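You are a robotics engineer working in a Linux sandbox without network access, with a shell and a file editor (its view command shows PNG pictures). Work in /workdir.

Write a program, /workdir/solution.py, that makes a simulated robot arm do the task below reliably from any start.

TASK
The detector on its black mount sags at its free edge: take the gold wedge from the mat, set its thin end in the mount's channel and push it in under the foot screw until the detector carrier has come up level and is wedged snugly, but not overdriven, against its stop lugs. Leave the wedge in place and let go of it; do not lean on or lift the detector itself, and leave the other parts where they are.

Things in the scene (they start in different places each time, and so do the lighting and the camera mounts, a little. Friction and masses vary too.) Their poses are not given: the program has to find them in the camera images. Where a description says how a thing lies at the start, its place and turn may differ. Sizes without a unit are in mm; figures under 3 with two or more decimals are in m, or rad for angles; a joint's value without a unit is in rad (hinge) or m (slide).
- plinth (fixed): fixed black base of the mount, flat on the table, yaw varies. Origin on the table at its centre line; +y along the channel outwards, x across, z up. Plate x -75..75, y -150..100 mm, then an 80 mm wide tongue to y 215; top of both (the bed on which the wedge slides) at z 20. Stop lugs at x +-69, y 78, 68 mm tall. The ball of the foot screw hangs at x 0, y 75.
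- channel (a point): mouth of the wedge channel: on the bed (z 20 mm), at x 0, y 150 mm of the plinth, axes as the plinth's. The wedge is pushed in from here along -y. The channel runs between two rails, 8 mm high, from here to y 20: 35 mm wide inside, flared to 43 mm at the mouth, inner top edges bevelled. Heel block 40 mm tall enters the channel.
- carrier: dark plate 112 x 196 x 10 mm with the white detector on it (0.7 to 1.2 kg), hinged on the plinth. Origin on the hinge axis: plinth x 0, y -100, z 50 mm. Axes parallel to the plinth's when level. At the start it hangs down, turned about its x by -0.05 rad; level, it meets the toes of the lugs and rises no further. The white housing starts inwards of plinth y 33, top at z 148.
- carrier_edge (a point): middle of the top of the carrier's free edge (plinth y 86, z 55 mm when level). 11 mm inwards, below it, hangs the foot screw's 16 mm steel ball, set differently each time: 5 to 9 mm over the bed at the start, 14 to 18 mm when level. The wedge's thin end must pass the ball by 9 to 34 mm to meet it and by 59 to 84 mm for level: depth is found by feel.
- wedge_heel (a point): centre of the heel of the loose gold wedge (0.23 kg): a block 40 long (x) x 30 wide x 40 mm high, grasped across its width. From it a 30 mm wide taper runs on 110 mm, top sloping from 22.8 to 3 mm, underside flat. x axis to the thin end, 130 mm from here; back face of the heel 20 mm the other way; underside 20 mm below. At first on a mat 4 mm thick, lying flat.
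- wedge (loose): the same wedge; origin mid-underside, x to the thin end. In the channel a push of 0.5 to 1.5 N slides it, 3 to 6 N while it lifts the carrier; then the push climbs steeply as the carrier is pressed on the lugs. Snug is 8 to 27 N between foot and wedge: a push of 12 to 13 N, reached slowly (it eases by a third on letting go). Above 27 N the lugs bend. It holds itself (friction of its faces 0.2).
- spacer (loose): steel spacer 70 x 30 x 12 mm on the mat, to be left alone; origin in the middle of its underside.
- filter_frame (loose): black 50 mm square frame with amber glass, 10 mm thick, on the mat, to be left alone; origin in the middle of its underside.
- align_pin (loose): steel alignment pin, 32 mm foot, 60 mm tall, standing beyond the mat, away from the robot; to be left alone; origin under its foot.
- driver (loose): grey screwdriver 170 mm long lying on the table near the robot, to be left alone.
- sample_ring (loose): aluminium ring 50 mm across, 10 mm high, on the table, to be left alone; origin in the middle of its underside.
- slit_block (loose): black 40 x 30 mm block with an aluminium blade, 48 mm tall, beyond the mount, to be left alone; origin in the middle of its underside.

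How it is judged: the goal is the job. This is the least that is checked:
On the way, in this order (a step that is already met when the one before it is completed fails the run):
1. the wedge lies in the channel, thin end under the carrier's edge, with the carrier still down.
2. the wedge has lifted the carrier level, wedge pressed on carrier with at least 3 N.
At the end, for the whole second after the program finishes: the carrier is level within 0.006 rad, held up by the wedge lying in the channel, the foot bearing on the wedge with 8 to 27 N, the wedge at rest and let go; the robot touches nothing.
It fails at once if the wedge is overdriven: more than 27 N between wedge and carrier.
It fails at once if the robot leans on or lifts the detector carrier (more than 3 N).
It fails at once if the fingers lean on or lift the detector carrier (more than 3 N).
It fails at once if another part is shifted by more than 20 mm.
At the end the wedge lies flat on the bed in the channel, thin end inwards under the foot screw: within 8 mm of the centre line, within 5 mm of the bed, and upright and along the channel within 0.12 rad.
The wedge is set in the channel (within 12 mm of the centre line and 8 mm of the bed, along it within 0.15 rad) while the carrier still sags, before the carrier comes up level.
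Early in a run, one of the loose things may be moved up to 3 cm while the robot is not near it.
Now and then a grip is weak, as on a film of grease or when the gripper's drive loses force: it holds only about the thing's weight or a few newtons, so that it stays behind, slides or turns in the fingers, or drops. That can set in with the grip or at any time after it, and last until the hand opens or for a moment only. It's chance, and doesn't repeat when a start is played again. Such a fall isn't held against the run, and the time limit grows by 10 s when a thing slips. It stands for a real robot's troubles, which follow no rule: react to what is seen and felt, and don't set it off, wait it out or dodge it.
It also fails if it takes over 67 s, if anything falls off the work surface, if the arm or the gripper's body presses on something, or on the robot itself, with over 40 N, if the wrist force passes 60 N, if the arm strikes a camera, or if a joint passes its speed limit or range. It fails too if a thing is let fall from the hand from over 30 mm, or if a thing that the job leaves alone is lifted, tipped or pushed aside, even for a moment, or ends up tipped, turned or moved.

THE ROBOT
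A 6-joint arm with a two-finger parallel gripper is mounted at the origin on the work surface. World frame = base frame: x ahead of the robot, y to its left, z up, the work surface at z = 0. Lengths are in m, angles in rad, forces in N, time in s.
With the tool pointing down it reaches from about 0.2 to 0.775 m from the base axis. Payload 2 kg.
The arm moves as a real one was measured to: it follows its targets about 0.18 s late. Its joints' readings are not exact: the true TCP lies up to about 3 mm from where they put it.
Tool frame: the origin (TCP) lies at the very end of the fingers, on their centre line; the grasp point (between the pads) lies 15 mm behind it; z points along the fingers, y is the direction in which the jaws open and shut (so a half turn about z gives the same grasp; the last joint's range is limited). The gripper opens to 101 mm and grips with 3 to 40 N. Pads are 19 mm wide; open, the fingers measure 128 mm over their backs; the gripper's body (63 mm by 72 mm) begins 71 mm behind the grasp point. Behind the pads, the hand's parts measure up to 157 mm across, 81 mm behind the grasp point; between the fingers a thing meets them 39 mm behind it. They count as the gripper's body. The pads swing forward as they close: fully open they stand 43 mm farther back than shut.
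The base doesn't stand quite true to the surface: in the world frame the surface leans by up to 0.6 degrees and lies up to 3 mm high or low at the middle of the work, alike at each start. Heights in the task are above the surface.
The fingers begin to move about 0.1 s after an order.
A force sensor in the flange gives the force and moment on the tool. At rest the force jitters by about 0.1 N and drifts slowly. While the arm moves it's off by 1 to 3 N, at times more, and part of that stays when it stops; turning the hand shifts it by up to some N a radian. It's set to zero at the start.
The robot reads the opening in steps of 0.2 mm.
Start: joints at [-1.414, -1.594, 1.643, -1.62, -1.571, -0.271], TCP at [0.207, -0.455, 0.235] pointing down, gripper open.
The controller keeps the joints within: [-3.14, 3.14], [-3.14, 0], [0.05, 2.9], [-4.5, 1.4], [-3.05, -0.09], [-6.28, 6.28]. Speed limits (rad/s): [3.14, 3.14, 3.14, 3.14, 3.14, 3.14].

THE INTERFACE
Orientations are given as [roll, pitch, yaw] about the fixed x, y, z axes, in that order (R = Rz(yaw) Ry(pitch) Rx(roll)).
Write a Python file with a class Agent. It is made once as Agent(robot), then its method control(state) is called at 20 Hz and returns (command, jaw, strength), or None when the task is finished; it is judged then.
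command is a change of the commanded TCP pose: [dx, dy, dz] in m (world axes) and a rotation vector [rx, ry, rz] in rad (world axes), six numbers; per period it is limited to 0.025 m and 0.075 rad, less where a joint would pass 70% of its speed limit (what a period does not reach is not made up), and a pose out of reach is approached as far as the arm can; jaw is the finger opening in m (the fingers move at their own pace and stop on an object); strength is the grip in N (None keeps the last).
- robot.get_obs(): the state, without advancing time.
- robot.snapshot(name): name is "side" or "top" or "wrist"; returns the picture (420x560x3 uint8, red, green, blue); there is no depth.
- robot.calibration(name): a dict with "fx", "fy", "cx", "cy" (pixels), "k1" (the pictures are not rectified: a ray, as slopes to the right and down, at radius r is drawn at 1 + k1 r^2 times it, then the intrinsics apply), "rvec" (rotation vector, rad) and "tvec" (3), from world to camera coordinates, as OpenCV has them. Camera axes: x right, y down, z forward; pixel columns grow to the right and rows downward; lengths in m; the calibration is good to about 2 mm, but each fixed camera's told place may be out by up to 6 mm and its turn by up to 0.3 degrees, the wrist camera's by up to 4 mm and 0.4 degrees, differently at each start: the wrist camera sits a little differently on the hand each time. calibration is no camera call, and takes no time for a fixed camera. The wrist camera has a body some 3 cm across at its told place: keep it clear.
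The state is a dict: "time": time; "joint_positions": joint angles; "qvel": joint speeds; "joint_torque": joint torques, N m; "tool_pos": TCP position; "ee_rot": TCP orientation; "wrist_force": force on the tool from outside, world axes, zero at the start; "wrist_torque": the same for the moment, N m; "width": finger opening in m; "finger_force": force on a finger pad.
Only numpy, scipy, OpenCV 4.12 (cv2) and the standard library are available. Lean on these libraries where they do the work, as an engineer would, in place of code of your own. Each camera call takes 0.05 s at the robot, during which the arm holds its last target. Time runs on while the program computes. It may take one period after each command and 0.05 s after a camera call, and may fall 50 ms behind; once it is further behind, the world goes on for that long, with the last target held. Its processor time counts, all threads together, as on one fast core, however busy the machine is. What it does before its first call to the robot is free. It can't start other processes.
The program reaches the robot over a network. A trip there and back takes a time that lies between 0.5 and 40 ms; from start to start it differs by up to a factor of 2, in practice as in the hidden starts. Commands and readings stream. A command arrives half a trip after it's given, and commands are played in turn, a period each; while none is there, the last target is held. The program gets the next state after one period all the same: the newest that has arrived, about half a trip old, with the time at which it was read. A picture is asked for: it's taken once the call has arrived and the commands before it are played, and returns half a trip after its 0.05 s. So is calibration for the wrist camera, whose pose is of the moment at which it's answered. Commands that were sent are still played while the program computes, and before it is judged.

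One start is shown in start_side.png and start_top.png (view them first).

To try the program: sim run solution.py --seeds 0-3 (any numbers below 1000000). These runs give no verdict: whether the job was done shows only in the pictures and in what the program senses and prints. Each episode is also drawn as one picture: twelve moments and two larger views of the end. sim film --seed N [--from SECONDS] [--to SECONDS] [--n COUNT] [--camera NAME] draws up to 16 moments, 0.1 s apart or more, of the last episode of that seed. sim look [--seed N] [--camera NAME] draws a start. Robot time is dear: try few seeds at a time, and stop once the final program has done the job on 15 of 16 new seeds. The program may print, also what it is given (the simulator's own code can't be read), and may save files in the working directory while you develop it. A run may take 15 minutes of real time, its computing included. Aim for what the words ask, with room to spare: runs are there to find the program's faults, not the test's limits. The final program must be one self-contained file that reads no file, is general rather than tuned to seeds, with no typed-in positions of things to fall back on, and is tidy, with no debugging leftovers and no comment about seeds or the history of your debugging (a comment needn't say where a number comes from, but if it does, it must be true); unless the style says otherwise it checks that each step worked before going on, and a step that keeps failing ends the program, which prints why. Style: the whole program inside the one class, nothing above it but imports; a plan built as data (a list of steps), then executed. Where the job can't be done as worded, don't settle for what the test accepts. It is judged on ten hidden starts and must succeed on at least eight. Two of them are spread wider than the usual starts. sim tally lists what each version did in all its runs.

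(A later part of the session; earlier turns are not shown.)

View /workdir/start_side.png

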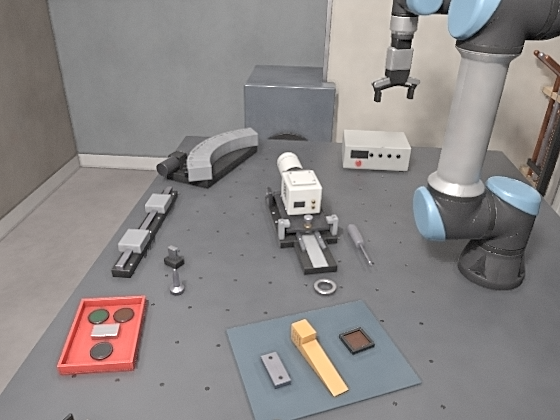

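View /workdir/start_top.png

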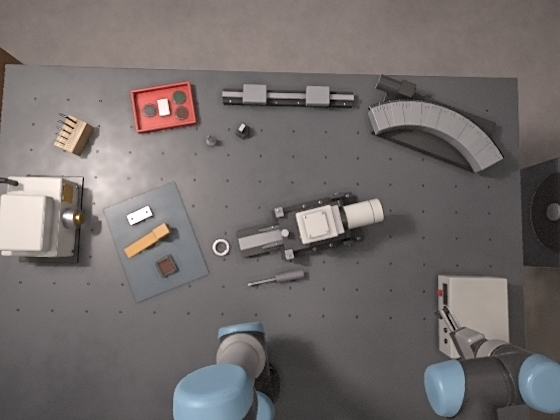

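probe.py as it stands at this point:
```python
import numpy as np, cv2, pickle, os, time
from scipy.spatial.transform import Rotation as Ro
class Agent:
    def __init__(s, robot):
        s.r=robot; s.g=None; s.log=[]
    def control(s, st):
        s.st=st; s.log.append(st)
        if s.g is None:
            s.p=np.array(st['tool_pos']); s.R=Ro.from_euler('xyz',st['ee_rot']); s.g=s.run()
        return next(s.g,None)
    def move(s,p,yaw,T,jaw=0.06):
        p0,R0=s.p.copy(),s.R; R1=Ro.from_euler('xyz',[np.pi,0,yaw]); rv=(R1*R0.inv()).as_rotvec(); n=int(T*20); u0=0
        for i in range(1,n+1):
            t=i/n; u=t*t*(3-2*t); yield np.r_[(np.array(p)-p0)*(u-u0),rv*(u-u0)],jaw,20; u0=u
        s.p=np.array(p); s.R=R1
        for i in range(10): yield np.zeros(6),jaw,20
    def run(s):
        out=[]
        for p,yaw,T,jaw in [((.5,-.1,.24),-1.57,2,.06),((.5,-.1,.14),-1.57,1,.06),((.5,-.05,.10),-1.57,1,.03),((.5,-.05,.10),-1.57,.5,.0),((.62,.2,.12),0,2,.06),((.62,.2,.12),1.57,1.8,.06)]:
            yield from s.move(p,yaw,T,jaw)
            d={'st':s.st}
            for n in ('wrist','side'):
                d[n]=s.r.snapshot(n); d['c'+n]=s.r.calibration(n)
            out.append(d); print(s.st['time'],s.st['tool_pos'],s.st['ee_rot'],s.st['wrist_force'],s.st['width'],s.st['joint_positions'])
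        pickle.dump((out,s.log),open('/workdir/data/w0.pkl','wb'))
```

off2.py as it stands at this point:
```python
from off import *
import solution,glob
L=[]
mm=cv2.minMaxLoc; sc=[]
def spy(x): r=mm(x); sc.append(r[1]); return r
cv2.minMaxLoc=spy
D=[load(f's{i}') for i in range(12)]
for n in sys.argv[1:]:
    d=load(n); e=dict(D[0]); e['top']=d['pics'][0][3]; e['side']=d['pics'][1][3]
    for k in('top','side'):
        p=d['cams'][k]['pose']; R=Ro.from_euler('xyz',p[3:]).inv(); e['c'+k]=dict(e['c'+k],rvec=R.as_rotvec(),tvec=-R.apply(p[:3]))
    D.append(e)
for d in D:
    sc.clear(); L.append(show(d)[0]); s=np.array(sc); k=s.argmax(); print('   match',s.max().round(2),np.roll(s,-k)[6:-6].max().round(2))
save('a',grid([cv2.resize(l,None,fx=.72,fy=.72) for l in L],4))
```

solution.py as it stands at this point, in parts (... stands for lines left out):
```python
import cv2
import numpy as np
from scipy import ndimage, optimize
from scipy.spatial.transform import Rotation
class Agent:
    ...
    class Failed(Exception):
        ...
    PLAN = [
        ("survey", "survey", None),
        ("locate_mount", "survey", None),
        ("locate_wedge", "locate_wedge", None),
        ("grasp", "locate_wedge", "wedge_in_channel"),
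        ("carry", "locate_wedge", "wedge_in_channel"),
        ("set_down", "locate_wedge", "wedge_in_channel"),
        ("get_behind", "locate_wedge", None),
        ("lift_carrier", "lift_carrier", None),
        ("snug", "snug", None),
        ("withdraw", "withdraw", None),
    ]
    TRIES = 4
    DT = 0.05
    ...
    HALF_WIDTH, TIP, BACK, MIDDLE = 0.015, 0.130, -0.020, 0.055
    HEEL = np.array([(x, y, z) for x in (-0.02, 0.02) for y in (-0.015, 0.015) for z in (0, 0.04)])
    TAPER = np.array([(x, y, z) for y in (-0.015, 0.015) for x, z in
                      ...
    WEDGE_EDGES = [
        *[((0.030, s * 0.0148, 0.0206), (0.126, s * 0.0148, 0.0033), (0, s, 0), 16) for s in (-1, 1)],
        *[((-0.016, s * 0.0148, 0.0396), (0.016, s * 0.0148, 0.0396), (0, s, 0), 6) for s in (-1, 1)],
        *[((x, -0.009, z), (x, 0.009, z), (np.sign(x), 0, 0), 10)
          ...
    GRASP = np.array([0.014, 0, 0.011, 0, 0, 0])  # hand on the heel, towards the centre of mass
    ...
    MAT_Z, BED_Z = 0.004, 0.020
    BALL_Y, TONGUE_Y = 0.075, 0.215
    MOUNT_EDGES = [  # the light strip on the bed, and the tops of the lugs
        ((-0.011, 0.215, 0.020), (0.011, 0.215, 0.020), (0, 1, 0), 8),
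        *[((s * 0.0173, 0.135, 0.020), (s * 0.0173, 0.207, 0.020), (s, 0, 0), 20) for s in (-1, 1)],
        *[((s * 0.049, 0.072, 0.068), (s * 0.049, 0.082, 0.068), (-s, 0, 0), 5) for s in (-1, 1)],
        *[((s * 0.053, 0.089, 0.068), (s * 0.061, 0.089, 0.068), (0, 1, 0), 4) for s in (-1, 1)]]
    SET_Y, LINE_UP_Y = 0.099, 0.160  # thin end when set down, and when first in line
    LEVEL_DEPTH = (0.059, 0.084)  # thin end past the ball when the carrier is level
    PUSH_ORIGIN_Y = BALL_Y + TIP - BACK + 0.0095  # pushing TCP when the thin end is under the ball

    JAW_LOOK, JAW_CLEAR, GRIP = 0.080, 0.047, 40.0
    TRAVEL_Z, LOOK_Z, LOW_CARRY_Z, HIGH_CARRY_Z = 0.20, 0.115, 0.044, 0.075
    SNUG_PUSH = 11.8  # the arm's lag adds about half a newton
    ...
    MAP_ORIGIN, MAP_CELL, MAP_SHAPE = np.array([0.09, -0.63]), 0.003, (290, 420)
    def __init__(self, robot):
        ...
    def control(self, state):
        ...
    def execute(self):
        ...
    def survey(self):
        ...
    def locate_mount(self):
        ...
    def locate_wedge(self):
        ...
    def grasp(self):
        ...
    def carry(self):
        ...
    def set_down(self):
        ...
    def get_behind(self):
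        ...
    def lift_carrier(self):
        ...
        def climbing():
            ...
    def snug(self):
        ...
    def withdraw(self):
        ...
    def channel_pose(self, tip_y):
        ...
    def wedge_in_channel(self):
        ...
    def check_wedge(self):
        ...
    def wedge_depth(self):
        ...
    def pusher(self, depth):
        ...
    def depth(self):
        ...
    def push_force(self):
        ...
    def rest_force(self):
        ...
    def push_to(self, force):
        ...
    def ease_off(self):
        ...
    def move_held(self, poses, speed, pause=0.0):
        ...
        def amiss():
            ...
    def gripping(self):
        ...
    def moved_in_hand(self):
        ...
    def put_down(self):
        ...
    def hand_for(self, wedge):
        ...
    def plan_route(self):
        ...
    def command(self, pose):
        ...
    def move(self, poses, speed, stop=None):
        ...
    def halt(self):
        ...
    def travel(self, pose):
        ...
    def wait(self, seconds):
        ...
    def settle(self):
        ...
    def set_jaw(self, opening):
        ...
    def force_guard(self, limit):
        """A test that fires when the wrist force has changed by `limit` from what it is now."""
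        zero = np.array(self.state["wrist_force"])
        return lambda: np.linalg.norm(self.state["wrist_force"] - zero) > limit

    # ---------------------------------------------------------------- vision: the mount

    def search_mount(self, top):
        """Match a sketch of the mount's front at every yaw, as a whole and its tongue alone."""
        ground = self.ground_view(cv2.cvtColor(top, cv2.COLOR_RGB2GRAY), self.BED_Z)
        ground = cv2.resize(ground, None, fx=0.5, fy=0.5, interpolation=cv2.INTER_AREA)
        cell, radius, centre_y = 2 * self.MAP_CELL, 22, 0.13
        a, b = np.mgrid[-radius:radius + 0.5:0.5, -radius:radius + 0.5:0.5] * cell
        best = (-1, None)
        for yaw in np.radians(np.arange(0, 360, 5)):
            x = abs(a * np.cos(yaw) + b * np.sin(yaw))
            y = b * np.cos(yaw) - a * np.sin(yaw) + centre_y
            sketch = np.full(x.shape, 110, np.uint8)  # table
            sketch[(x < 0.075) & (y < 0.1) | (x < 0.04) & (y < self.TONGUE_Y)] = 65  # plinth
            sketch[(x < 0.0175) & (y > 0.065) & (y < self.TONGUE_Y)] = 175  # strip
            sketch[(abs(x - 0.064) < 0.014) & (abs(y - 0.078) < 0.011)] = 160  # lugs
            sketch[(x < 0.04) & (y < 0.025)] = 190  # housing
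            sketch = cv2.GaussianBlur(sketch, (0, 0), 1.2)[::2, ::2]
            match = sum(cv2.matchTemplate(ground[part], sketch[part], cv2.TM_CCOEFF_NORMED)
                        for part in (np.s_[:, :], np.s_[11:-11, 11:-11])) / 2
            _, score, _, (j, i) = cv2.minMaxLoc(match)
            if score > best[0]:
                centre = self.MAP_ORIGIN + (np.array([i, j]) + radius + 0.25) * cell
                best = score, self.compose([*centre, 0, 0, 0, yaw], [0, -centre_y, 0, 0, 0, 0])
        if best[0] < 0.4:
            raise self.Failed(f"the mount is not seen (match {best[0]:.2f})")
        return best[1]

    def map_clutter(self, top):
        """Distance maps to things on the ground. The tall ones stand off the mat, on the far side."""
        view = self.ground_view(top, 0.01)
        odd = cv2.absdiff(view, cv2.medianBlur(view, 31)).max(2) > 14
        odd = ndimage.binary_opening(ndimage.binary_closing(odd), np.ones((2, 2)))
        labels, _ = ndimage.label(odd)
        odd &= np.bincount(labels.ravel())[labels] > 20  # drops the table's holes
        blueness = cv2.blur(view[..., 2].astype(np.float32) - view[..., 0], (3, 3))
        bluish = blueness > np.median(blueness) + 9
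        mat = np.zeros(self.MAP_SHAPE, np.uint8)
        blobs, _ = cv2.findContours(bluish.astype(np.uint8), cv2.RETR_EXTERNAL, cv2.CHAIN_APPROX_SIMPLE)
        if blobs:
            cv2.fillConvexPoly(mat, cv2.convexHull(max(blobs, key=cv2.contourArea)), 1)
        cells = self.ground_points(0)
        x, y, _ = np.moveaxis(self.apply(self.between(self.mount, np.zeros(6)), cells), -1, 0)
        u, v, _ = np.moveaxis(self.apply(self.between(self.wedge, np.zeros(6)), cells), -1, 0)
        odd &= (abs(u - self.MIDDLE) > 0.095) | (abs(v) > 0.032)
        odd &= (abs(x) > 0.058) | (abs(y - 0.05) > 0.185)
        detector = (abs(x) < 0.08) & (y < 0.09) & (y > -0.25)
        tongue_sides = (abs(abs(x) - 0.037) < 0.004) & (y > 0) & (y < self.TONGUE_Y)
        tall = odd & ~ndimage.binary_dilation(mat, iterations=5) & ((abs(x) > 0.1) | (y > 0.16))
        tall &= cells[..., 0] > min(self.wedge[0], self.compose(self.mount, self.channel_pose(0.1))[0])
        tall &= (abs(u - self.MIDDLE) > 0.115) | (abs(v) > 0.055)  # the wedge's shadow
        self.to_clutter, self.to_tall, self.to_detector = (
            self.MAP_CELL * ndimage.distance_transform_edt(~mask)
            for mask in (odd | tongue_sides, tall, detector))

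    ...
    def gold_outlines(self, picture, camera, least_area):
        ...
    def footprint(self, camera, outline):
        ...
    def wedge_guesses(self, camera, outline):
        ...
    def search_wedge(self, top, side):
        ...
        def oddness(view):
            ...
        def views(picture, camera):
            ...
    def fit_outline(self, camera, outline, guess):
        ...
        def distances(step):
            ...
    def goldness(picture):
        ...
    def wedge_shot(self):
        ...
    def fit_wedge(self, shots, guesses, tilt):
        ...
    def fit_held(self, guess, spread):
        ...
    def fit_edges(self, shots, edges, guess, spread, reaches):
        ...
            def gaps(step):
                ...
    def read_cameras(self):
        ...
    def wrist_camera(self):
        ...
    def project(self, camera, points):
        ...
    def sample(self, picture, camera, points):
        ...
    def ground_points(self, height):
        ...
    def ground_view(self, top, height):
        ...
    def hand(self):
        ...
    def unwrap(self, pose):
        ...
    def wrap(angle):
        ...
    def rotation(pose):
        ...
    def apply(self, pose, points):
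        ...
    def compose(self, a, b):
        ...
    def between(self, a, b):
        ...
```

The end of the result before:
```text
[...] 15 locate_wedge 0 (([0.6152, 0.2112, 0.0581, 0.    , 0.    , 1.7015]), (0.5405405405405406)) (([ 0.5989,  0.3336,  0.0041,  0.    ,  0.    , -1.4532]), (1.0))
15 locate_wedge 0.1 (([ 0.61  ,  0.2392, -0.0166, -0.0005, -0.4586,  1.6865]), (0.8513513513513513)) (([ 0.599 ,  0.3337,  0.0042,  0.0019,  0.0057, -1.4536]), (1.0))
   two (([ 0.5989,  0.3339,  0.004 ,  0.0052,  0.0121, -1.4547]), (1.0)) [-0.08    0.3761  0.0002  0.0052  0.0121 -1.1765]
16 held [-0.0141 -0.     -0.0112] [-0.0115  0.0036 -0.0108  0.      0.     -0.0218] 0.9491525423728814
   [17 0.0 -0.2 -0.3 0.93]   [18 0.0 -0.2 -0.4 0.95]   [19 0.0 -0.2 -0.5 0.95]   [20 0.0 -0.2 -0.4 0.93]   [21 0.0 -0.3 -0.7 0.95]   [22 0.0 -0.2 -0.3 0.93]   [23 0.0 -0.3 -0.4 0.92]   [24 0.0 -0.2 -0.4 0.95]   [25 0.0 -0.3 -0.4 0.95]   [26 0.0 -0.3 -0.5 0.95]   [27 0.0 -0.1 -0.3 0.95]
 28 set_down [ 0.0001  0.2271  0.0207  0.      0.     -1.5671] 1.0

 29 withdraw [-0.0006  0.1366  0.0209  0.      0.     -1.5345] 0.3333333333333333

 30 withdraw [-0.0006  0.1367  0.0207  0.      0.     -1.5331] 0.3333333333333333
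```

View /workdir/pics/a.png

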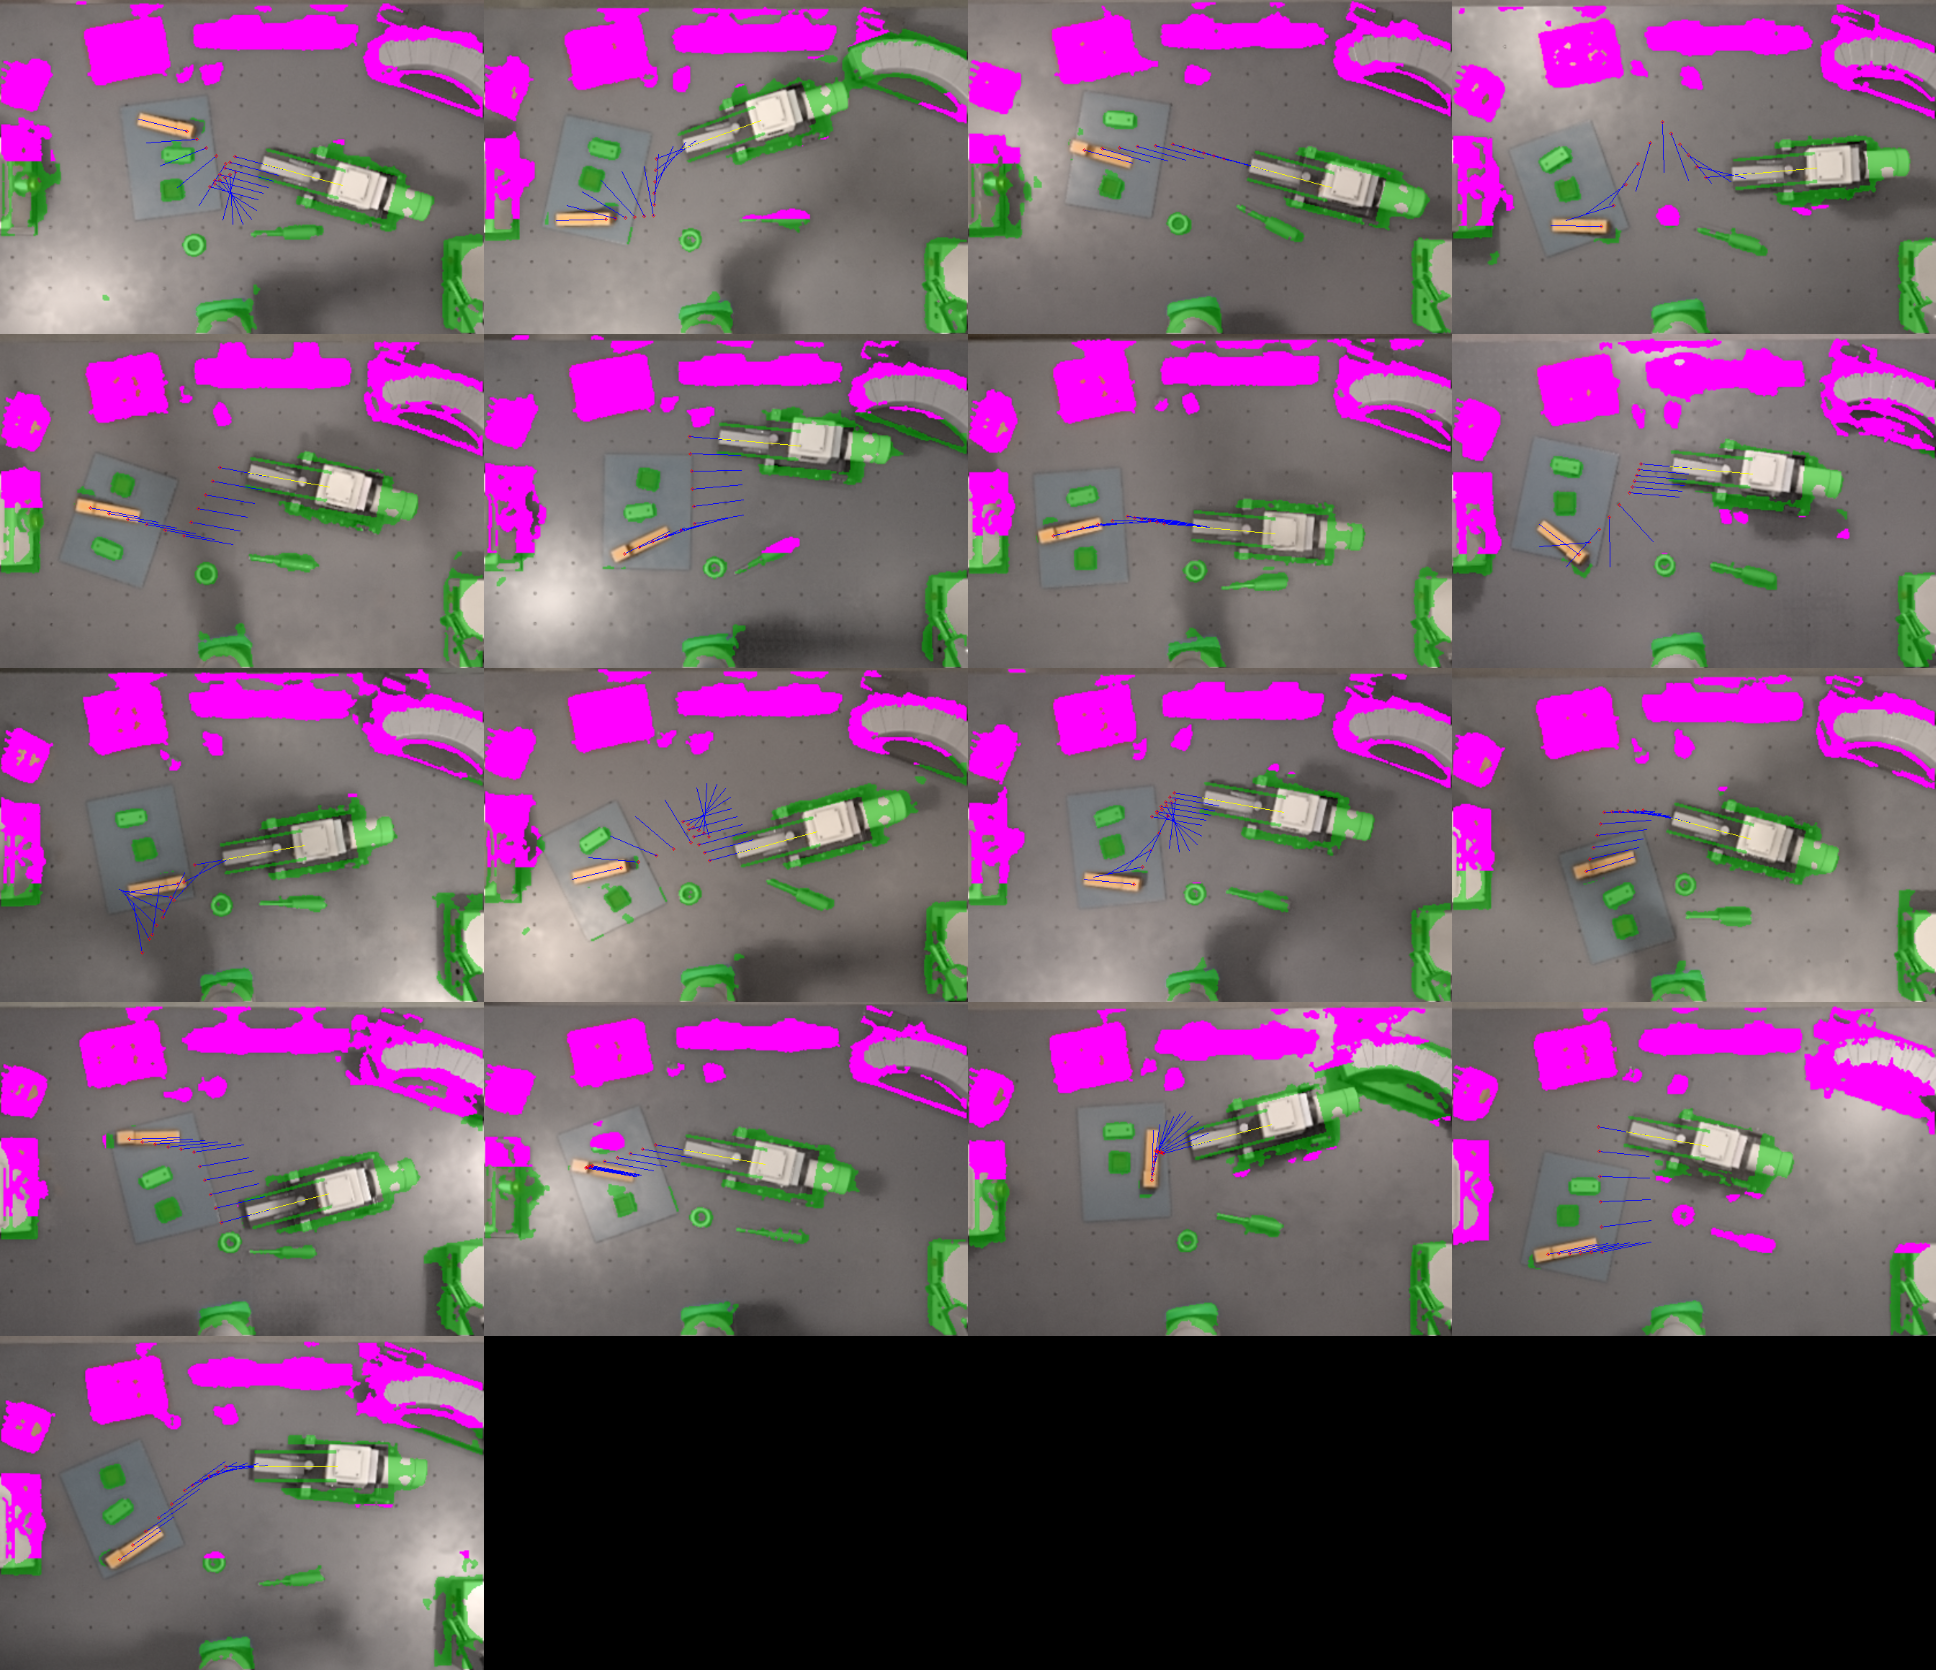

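```bash
cd /workdir; python3 - <<'E'
s=open('solution.py').read()
def rep(a,b):
    global s
    assert s.count(a)==1,a
    s=s.replace(a,b)
def cut(a,b,new):
    global s
    i=s.index(a); j=s.index(b,i); s=s[:i]+new+s[j:]
cut("    def search_mount","    def map_clutter",'''    def search_mount(self, top):
        """Find the place and yaw at which all the mount's light spots outshine all its dark ones."""
        grey = (45 * np.log1p(cv2.cvtColor(top, cv2.COLOR_RGB2GRAY).astype(np.float32))).astype(np.uint8)
        margin, (rows, columns) = 45, self.MAP_SHAPE
        heights = {z for group in self.MOUNT_SPOTS for spots in group for _, _, z in spots}
        layers = {z: np.pad(cv2.GaussianBlur(self.ground_view(grey, z), (0, 0), 1.3), margin, "edge") for z in heights}
        pivot = np.array([0, 0.12, 0])

        def shifted(spots, yaw):
            offsets = Rotation.from_euler("z", yaw).apply(spots - pivot) / self.MAP_CELL
            return [layers[z][i:i + rows, j:j + columns]
                    for (i, j, _), (_, _, z) in zip(np.rint(offsets + margin).astype(int), spots)]

        best = (-1, None)
        for yaw in np.radians(np.arange(0, 360, 3)):
            tongue, carrier = (cv2.subtract(np.min(shifted(light, yaw), 0), np.max(shifted(dark, yaw), 0))
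                               for light, dark in self.MOUNT_SPOTS)
            _, contrast, _, (j, i) = cv2.minMaxLoc(cv2.blur(cv2.min(tongue, carrier).astype(np.float32), (3, 3)))
            if contrast > best[0]:
                centre = self.MAP_ORIGIN + self.MAP_CELL * np.array([i, j])
                best = contrast, self.compose([*centre, 0, 0, 0, yaw], [*-pivot, 0, 0, 0])
        if best[0] < 3:
            raise self.Failed("the mount is not seen")
        return best[1]

''')
rep('''    SET_Y, LINE''','''    MOUNT_SPOTS = [  # light and dark spots: strip and tongue; lugs, housing and carrier plate
        ([(0, y, 0.020) for y in (0.115, 0.150, 0.180, 0.204)],
         [(x, y, 0.020) for x in (-0.029, 0.029) for y in (0.168, 0.200)]),
        ([(-0.062, 0.078, 0.068), (0.062, 0.078, 0.068), (0, 0.010, 0.148)],
         [(x, y, 0.050) for x in (-0.030, 0.030) for y in (0.058, 0.075)])]
    SET_Y, LINE''')
open('solution.py','w').write(s)
E
sed -i 's/\[6:-6\]/[10:-10]/' off2.py; python3 off2.py r_6853 r_49681 r_72851 r_53517 r_80514 | paste - - | cut -c1-170
```

```text
[ 0.4669 -0.2581 -0.3142] [0.6173 0.143  0.005  0.     0.     1.3233] 0.044 [0.0942 0.0543 0.0559 0.032 ]	   match 26.67 9.56
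[ 0.6281 -0.1009  0.2618] [0.3891 0.3116 0.0042 0.     0.     1.5927] 0.044 [0.0875 0.0481 0.0493 0.0345]	   match 24.56 7.22
[ 0.4821 -0.3154 -0.2094] [ 0.5692  0.3275  0.0047  0.      0.     -1.8367] 0.044 [0.0996 0.0365 0.0522 0.0165]	   match 28.11 9.56
[ 0.5225 -0.3113  0.1047] [0.3698 0.2416 0.0046 0.     0.     1.5516] 0.044 [0.0996 0.0417 0.0458 0.0251]	   match 26.22 9.67
[ 0.5419 -0.2269 -0.2618] [ 0.507   0.3955  0.0077  0.      0.     -1.7522] 0.075 [0.0885 0.0365 0.0438 0.0142]	   match 24.78 8.33
[ 0.6685 -0.1973 -0.1047] [ 0.3877  0.2633  0.0043  0.      0.     -1.1173] 0.075 [0.091  0.0456 0.0553 0.0146]	   match 26.0 4.33
[ 0.4497 -0.1738 -0.0524] [ 0.4345  0.4087  0.0073  0.      0.     -1.3248] 0.044 [0.0899 0.0471 0.0481 0.0166]	   match 18.33 8.44
[ 0.7479 -0.3656  2.9322] [0.3856 0.2987 0.0041 0.     0.     0.926 ] 0.075 [0.0884 0.0438 0.0484 0.014 ]	   match 22.56 22.22
[ 0.5049 -0.1654  0.2094] [0.398  0.1659 0.0061 0.     0.     1.7428] 0.044 [0.0946 0.0414 0.0469 0.0273]	   match 24.89 10.56
[ 0.5259 -0.2374  0.2094] [0.4392 0.2731 0.0043 0.     0.     1.7948] 0.044 [0.0916 0.0484 0.0497 0.0287]	   match 26.56 6.11
[ 0.5659 -0.1939 -0.2618] [0.3963 0.1982 0.0047 0.     0.     1.4637] 0.044 [0.0978 0.0389 0.0573 0.038 ]	   match 26.67 4.44
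[ 0.5119 -0.1549 -0.2618] [ 0.431   0.2794  0.0061  0.      0.     -1.2831] 0.044 [0.0831 0.0487 0.0529 0.0171]	   match 26.78 7.67
[ 0.639  -0.6469 -0.5236] [ 0.6021  0.2929  0.0055  0.      0.     -1.5313] 0.075 [0.0984 0.0465 0.0545 0.0085]	   match 24.78 22.56
[ 0.5331 -0.1054 -0.2094] [ 0.5287  0.3644  0.0031  0.      0.     -1.7572] 0.075 [0.1008 0.0459 0.0454 0.0129]	   match 21.78 8.11
[ 0.6505 -0.6319 -0.4712] [ 0.4962  0.1505  0.0056  0.      0.     -0.0196] 0.075 [0.0957 0.0432 0.0475 0.0166]	   match 32.44 28.44
[ 0.6682 -0.6226 -0.4189] [ 0.3032  0.3798  0.0065  0.      0.     -1.3722] 0.075 [0.0889 0.0484 0.052  0.0185]	   match 31.22 24.56
[ 0.6025 -0.2453 -0.1047] [ 0.3785  0.3179  0.0055  0.      0.     -0.9615] 0.044 [0.0974 0.0404 0.0533 0.0203]	   match 20.67 11.89
```

```bash
cd /workdir; cat > probe.py <<'E'
import pickle, time
class Agent:
    def __init__(s, robot): s.r=robot
    def control(s, st):
        d={'st':st}
        for n in ('top','side','wrist'):
            d['c'+n]=s.r.calibration(n)
            if n!='wrist': d[n]=s.r.snapshot(n)
        pickle.dump(d,open('/workdir/data/p%d.pkl'%(abs(d['ctop']['tvec'][0])*1e8),'wb'))
E
sim run probe.py --seeds 100-123 | tail -1
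python3 - <<'E'
s=open('solution.py').read()
def cut(a,b,new):
    global s
    i=s.index(a); j=s.index(b,i); s=s[:i]+new+s[j:]
cut("    def search_mount","    def map_clutter",'''    def search_mount(self, top):
        """Find the place and yaw at which both a sketch of the mount and its contrasts fit."""
        grey = cv2.cvtColor(top, cv2.COLOR_RGB2GRAY)
        levels = (45 * np.log1p(grey.astype(np.float32))).astype(np.uint8)
        margin, (rows, columns) = 44, self.MAP_SHAPE

        def layer(picture, height):
            return np.pad(cv2.GaussianBlur(self.ground_view(picture, height), (0, 0), 1.2), margin, "edge")

        heights = {z for group in self.MOUNT_SPOTS for spots in group for _, _, z in spots}
        layers = {z: layer(levels, z) for z in heights}
        ground = layer(grey, self.BED_Z)[::2, ::2].copy()
        pivot = np.array([0, 0.11, 0])
        around = np.moveaxis(np.mgrid[-margin:margin + 1, -margin:margin + 1, :1], 0, -1)[:, :, 0] * self.MAP_CELL

        def shifted(spots, turn):
            offsets = np.rint(turn.apply(spots - pivot) / self.MAP_CELL).astype(int) + margin
            return [layers[z][i:i + rows, j:j + columns] for (i, j, _), (_, _, z) in zip(offsets, spots)]

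        best = (-1, None)
        for yaw in np.radians(np.arange(0, 360, 4)):
            turn = Rotation.from_euler("z", yaw)
            tongue, carrier = (cv2.subtract(np.min(shifted(light, turn), 0), np.max(shifted(dark, turn), 0))
                               for light, dark in self.MOUNT_SPOTS)
            contrast = np.minimum(np.minimum(tongue, carrier)[::2, ::2] / 20, 1)
            sketch = self.sketch_mount(around @ turn.as_matrix() + pivot)[::2, ::2]
            score = cv2.matchTemplate(ground, sketch, cv2.TM_CCOEFF_NORMED) + 0.3 * contrast
            _, peak, _, (j, i) = cv2.minMaxLoc(score)
            if peak > best[0]:
                centre = self.MAP_ORIGIN + 2 * self.MAP_CELL * np.array([i, j])
                best = peak, self.compose([*centre, 0, 0, 0, yaw], [*-pivot, 0, 0, 0])
        if best[0] < 0.6:
            raise self.Failed(f"the mount is not seen (match {best[0]:.2f})")
        return best[1]

    def sketch_mount(self, points):
        """Rough grey levels from above, at a grid of points in the plinth's frame."""
        x, y = abs(points[..., 0]), points[..., 1]
        sketch = np.full(x.shape, 110, np.uint8)  # table
        sketch[(x < 0.075) & (y < 0.1) | (x < 0.04) & (y < self.TONGUE_Y)] = 65  # plinth
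        sketch[(x < 0.0175) & (y > 0.065) & (y < self.TONGUE_Y)] = 175  # strip
        sketch[(abs(x - 0.064) < 0.014) & (abs(y - 0.078) < 0.011)] = 160  # lugs
        sketch[(x < 0.04) & (y < 0.025)] = 210  # housing
        return cv2.GaussianBlur(sketch, (0, 0), 1.2)

''')
open('solution.py','w').write(s)
s=open('off2.py').read()
s=s.replace("for n in sys.argv","D+=[load(f[5:-4]) for f in sorted(glob.glob('data/p*.pkl'))]\nfor n in sys.argv").replace("[10:-10]","[8:-8]").replace("for l in L],4)","for l in L[12:36]],4)")
open('off2.py','w').write(s)
E
python3 off2.py r_6853 r_49681 r_72851 r_53517 r_80514 | paste - - | cut -c1-170
```

View /workdir/pics/a.png

```text
24 run
[ 0.4737 -0.2617 -0.2793] [0.6173 0.143  0.005  0.     0.     1.3233] 0.044 [0.2696 0.0521 0.0496 0.0344]	   match 1.16 0.65
[ 0.6496 -0.0974  0.3491] [0.3891 0.3116 0.0042 0.     0.     1.5927] 0.044 [0.2507 0.0476 0.0527 0.0327]	   match 1.09 0.65
[ 0.4811 -0.3176 -0.2094] [ 0.5692  0.3275  0.0047  0.      0.     -1.8367] 0.044 [0.242  0.0424 0.0545 0.0172]	   match 1.16 0.65
[ 0.5177 -0.3137  0.0698] [0.3698 0.2416 0.0046 0.     0.     1.5516] 0.044 [0.2438 0.0353 0.05   0.0293]	   match 1.11 0.63
[ 0.5531 -0.2276 -0.2094] [ 0.507   0.3955  0.0077  0.      0.     -1.7522] 0.075 [0.2495 0.0397 0.0504 0.0149]	   match 1.12 0.67
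[ 0.6703 -0.1937 -0.0698] [ 0.3877  0.2633  0.0043  0.      0.     -1.1173] 0.075 [0.2554 0.0384 0.0492 0.014 ]	   match 1.08 0.66
[ 0.4483 -0.1697 -0.0698] [ 0.4345  0.4087  0.0073  0.      0.     -1.3248] 0.044 [0.2522 0.0479 0.0469 0.0144]	   match 1.08 0.67
[ 0.5983 -0.1577 -0.0698] [0.3856 0.2987 0.0041 0.     0.     0.926 ] 0.044 [0.2186 0.035  0.0467 0.0274]	   match 0.98 0.69
[ 0.5029 -0.1616  0.2094] [0.398  0.1659 0.0061 0.     0.     1.7428] 0.044 [0.2191 0.0381 0.0477 0.0246]	   match 1.11 0.64
[ 0.5403 -0.2377  0.2793] [0.4392 0.2731 0.0043 0.     0.     1.7948] 0.044 [0.2197 0.0483 0.0499 0.0313]	   match 1.17 0.68
[ 0.5771 -0.1916 -0.2094] [0.3963 0.1982 0.0047 0.     0.     1.4637] 0.044 [0.2348 0.0368 0.0523 0.0351]	   match 1.11 0.7
[ 0.5097 -0.1477 -0.2793] [ 0.431   0.2794  0.0061  0.      0.     -1.2831] 0.044 [0.2392 0.0416 0.0454 0.0156]	   match 1.11 0.71
[ 0.4843 -0.1217 -0.0698] [0.474  0.2498 0.0049 0.     0.     1.8701] 0.044 [0.204  0.0486 0.0433 0.033 ]	   match 1.13 0.65
[ 0.5247 -0.2589 -0.1396] [ 0.544   0.1587  0.0055  0.      0.     -1.7645] 0.044 [0.274  0.0444 0.0489 0.0155]	   match 1.15 0.64
[ 0.6207 -0.2649 -0.1396] [0.3305 0.2833 0.0043 0.     0.     1.214 ] 0.075 [0.2697 0.0462 0.0536 0.0342]	   match 1.1 0.66
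[ 0.4817 -0.2417  0.0698] [0.4824 0.2724 0.0046 0.     0.     0.8526] 0.044 [0.2482 0.0343 0.0462 0.0324]	   match 1.08 0.69
[ 0.6583 -0.1637 -0.0698] [ 0.3485  0.4039  0.0059  0.      0.     -1.539 ] 0.075 [0.244  0.052  0.0545 0.0168]	   match 0.84 0.66
[ 0.5657 -0.1577  0.0698] [ 0.3876  0.3179  0.0016  0.      0.     -0.0219] 0.075 [0.2359 0.046  0.0494 0.0171]	   match 1.09 0.69
[ 0.5863 -0.2237 -0.0698] [ 0.5887  0.2639  0.0077  0.      0.     -2.8802] 0.044 [0.2838 0.0455 0.0545 0.0152]	   match 0.98 0.7
[ 0.6573 -0.1149  0.1396] [ 0.5082  0.3642  0.0071  0.      0.     -1.7596] 0.044 [0.264  0.0431 0.0545 0.013 ]	   match 1.05 0.7
[ 0.4623 -0.2677  0.2793] [ 0.4912  0.3597  0.0073  0.      0.     -1.6893] 0.044 [0.2737 0.0528 0.0535 0.0158]	   match 1.16 0.67
[ 0.4757 -0.1997  0.0698] [ 0.4052  0.2401  0.0057  0.      0.     -1.7967] 0.044 [0.2494 0.056  0.0553 0.014 ]	   match 1.08 0.62
[ 0.6783 -0.0937  0.2793] [ 0.4351  0.3224  0.0048  0.      0.     -0.9128] 0.075 [0.2094 0.0358 0.0439 0.0135]	   match 0.86 0.68
[ 0.6453 -0.0969  0.1396] [0.4548 0.0825 0.0055 0.     0.     1.1479] 0.044 [0.2045 0.036  0.0483 0.0294]	   match 1.03 0.66
[ 0.4789 -0.2276  0.2094] [0.5976 0.1623 0.0062 0.     0.     1.2825] 0.044 [0.2274 0.0379 0.0435 0.0362]	   match 1.12 0.68
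[ 0.6403 -0.2237 -0.0698] [ 0.5156  0.1593  0.0067  0.      0.     -3.0228] 0.044 [0.281  0.0469 0.056  0.0146]	   match 1.02 0.7
[ 0.4653 -0.1749  0.1396] [ 0.2065 -0.6063  0.0028  0.      0.     -2.1461] 0.075 [0.243  0.0207 0.0503 0.0142]	   match 1.13 0.65
[ 0.5891 -0.1916 -0.2094] [0.5313 0.2585 0.0047 0.     0.     1.7457] 0.075 [0.2582 0.0614 0.0474 0.0227]	   match 1.0 0.65
[ 0.4707 -0.2709 -0.1396] [ 0.6193  0.2259  0.0051  0.      0.     -2.2825] 0.044 [0.2246 0.0507 0.0514 0.0198]	   match 1.12 0.61
[ 0.5237 -0.2897  0.0698] [0.5846 0.1317 0.0046 0.     0.     1.9028] 0.044 [0.2589 0.0573 0.0539 0.0338]	   match 1.06 0.65
[ 0.5733 -0.2889  0.1396] [ 0.4605  0.3422  0.0055  0.      0.     -1.7994] 0.044 [0.2524 0.0527 0.0496 0.0179]	   match 1.1 0.66
[ 0.5863 -0.2897 -0.0698] [0.5314 0.1076 0.0041 0.     0.     1.6493] 0.075 [0.2413 0.0354 0.0506 0.0315]	   match 1.0 0.68
[ 0.5553 -0.1869  0.1396] [ 0.3314  0.3122  0.0057  0.      0.     -1.4572] 0.075 [0.2276 0.0477 0.0444 0.0144]	   match 1.1 0.65
[ 0.5951 -0.2996 -0.2094] [0.6084 0.1092 0.005  0.     0.     1.2744] 0.044 [0.244  0.0514 0.0539 0.0238]	   match 1.13 0.65
[ 0.6327 -0.1809 -0.1396] [ 0.3861  0.3488  0.0073  0.      0.     -1.6768] 0.075 [0.2706 0.0413 0.055  0.0157]	   match 1.08 0.64
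[ 0.6289 -0.2036  0.2094] [ 0.4161  0.2854  0.0051  0.      0.     -1.8633] 0.044 [0.2833 0.0489 0.0575 0.0184]	   match 1.08 0.68
[ 0.4623 -0.2197  0.2793] [ 0.6021  0.2929  0.0055  0.      0.     -1.5313] 0.075 [0.238  0.04   0.0551 0.0179]	   match 1.02 0.69
[ 0.5351 -0.1016 -0.2094] [ 0.5287  0.3644  0.0031  0.      0.     -1.7572] 0.075 [0.2529 0.0464 0.0544 0.0153]	   match 1.11 0.71
[ 0.6483 -0.1537  0.2793] [ 0.4962  0.1505  0.0056  0.      0.     -0.0196] 0.044 [0.261  0.0413 0.0574 0.0149]	   match 0.97 0.71
[ 0.5831 -0.0476 -0.2094] [ 0.3032  0.3798  0.0065  0.      0.     -1.3722] 0.075 [0.2668 0.0488 0.0501 0.0164]	   match 0.94 0.67
[ 0.618 -0.248  0.   ] [ 0.3785  0.3179  0.0055  0.      0.     -0.9615] 0.044 [0.25   0.0388 0.0506 0.0171]	   match 1.08 0.69
```

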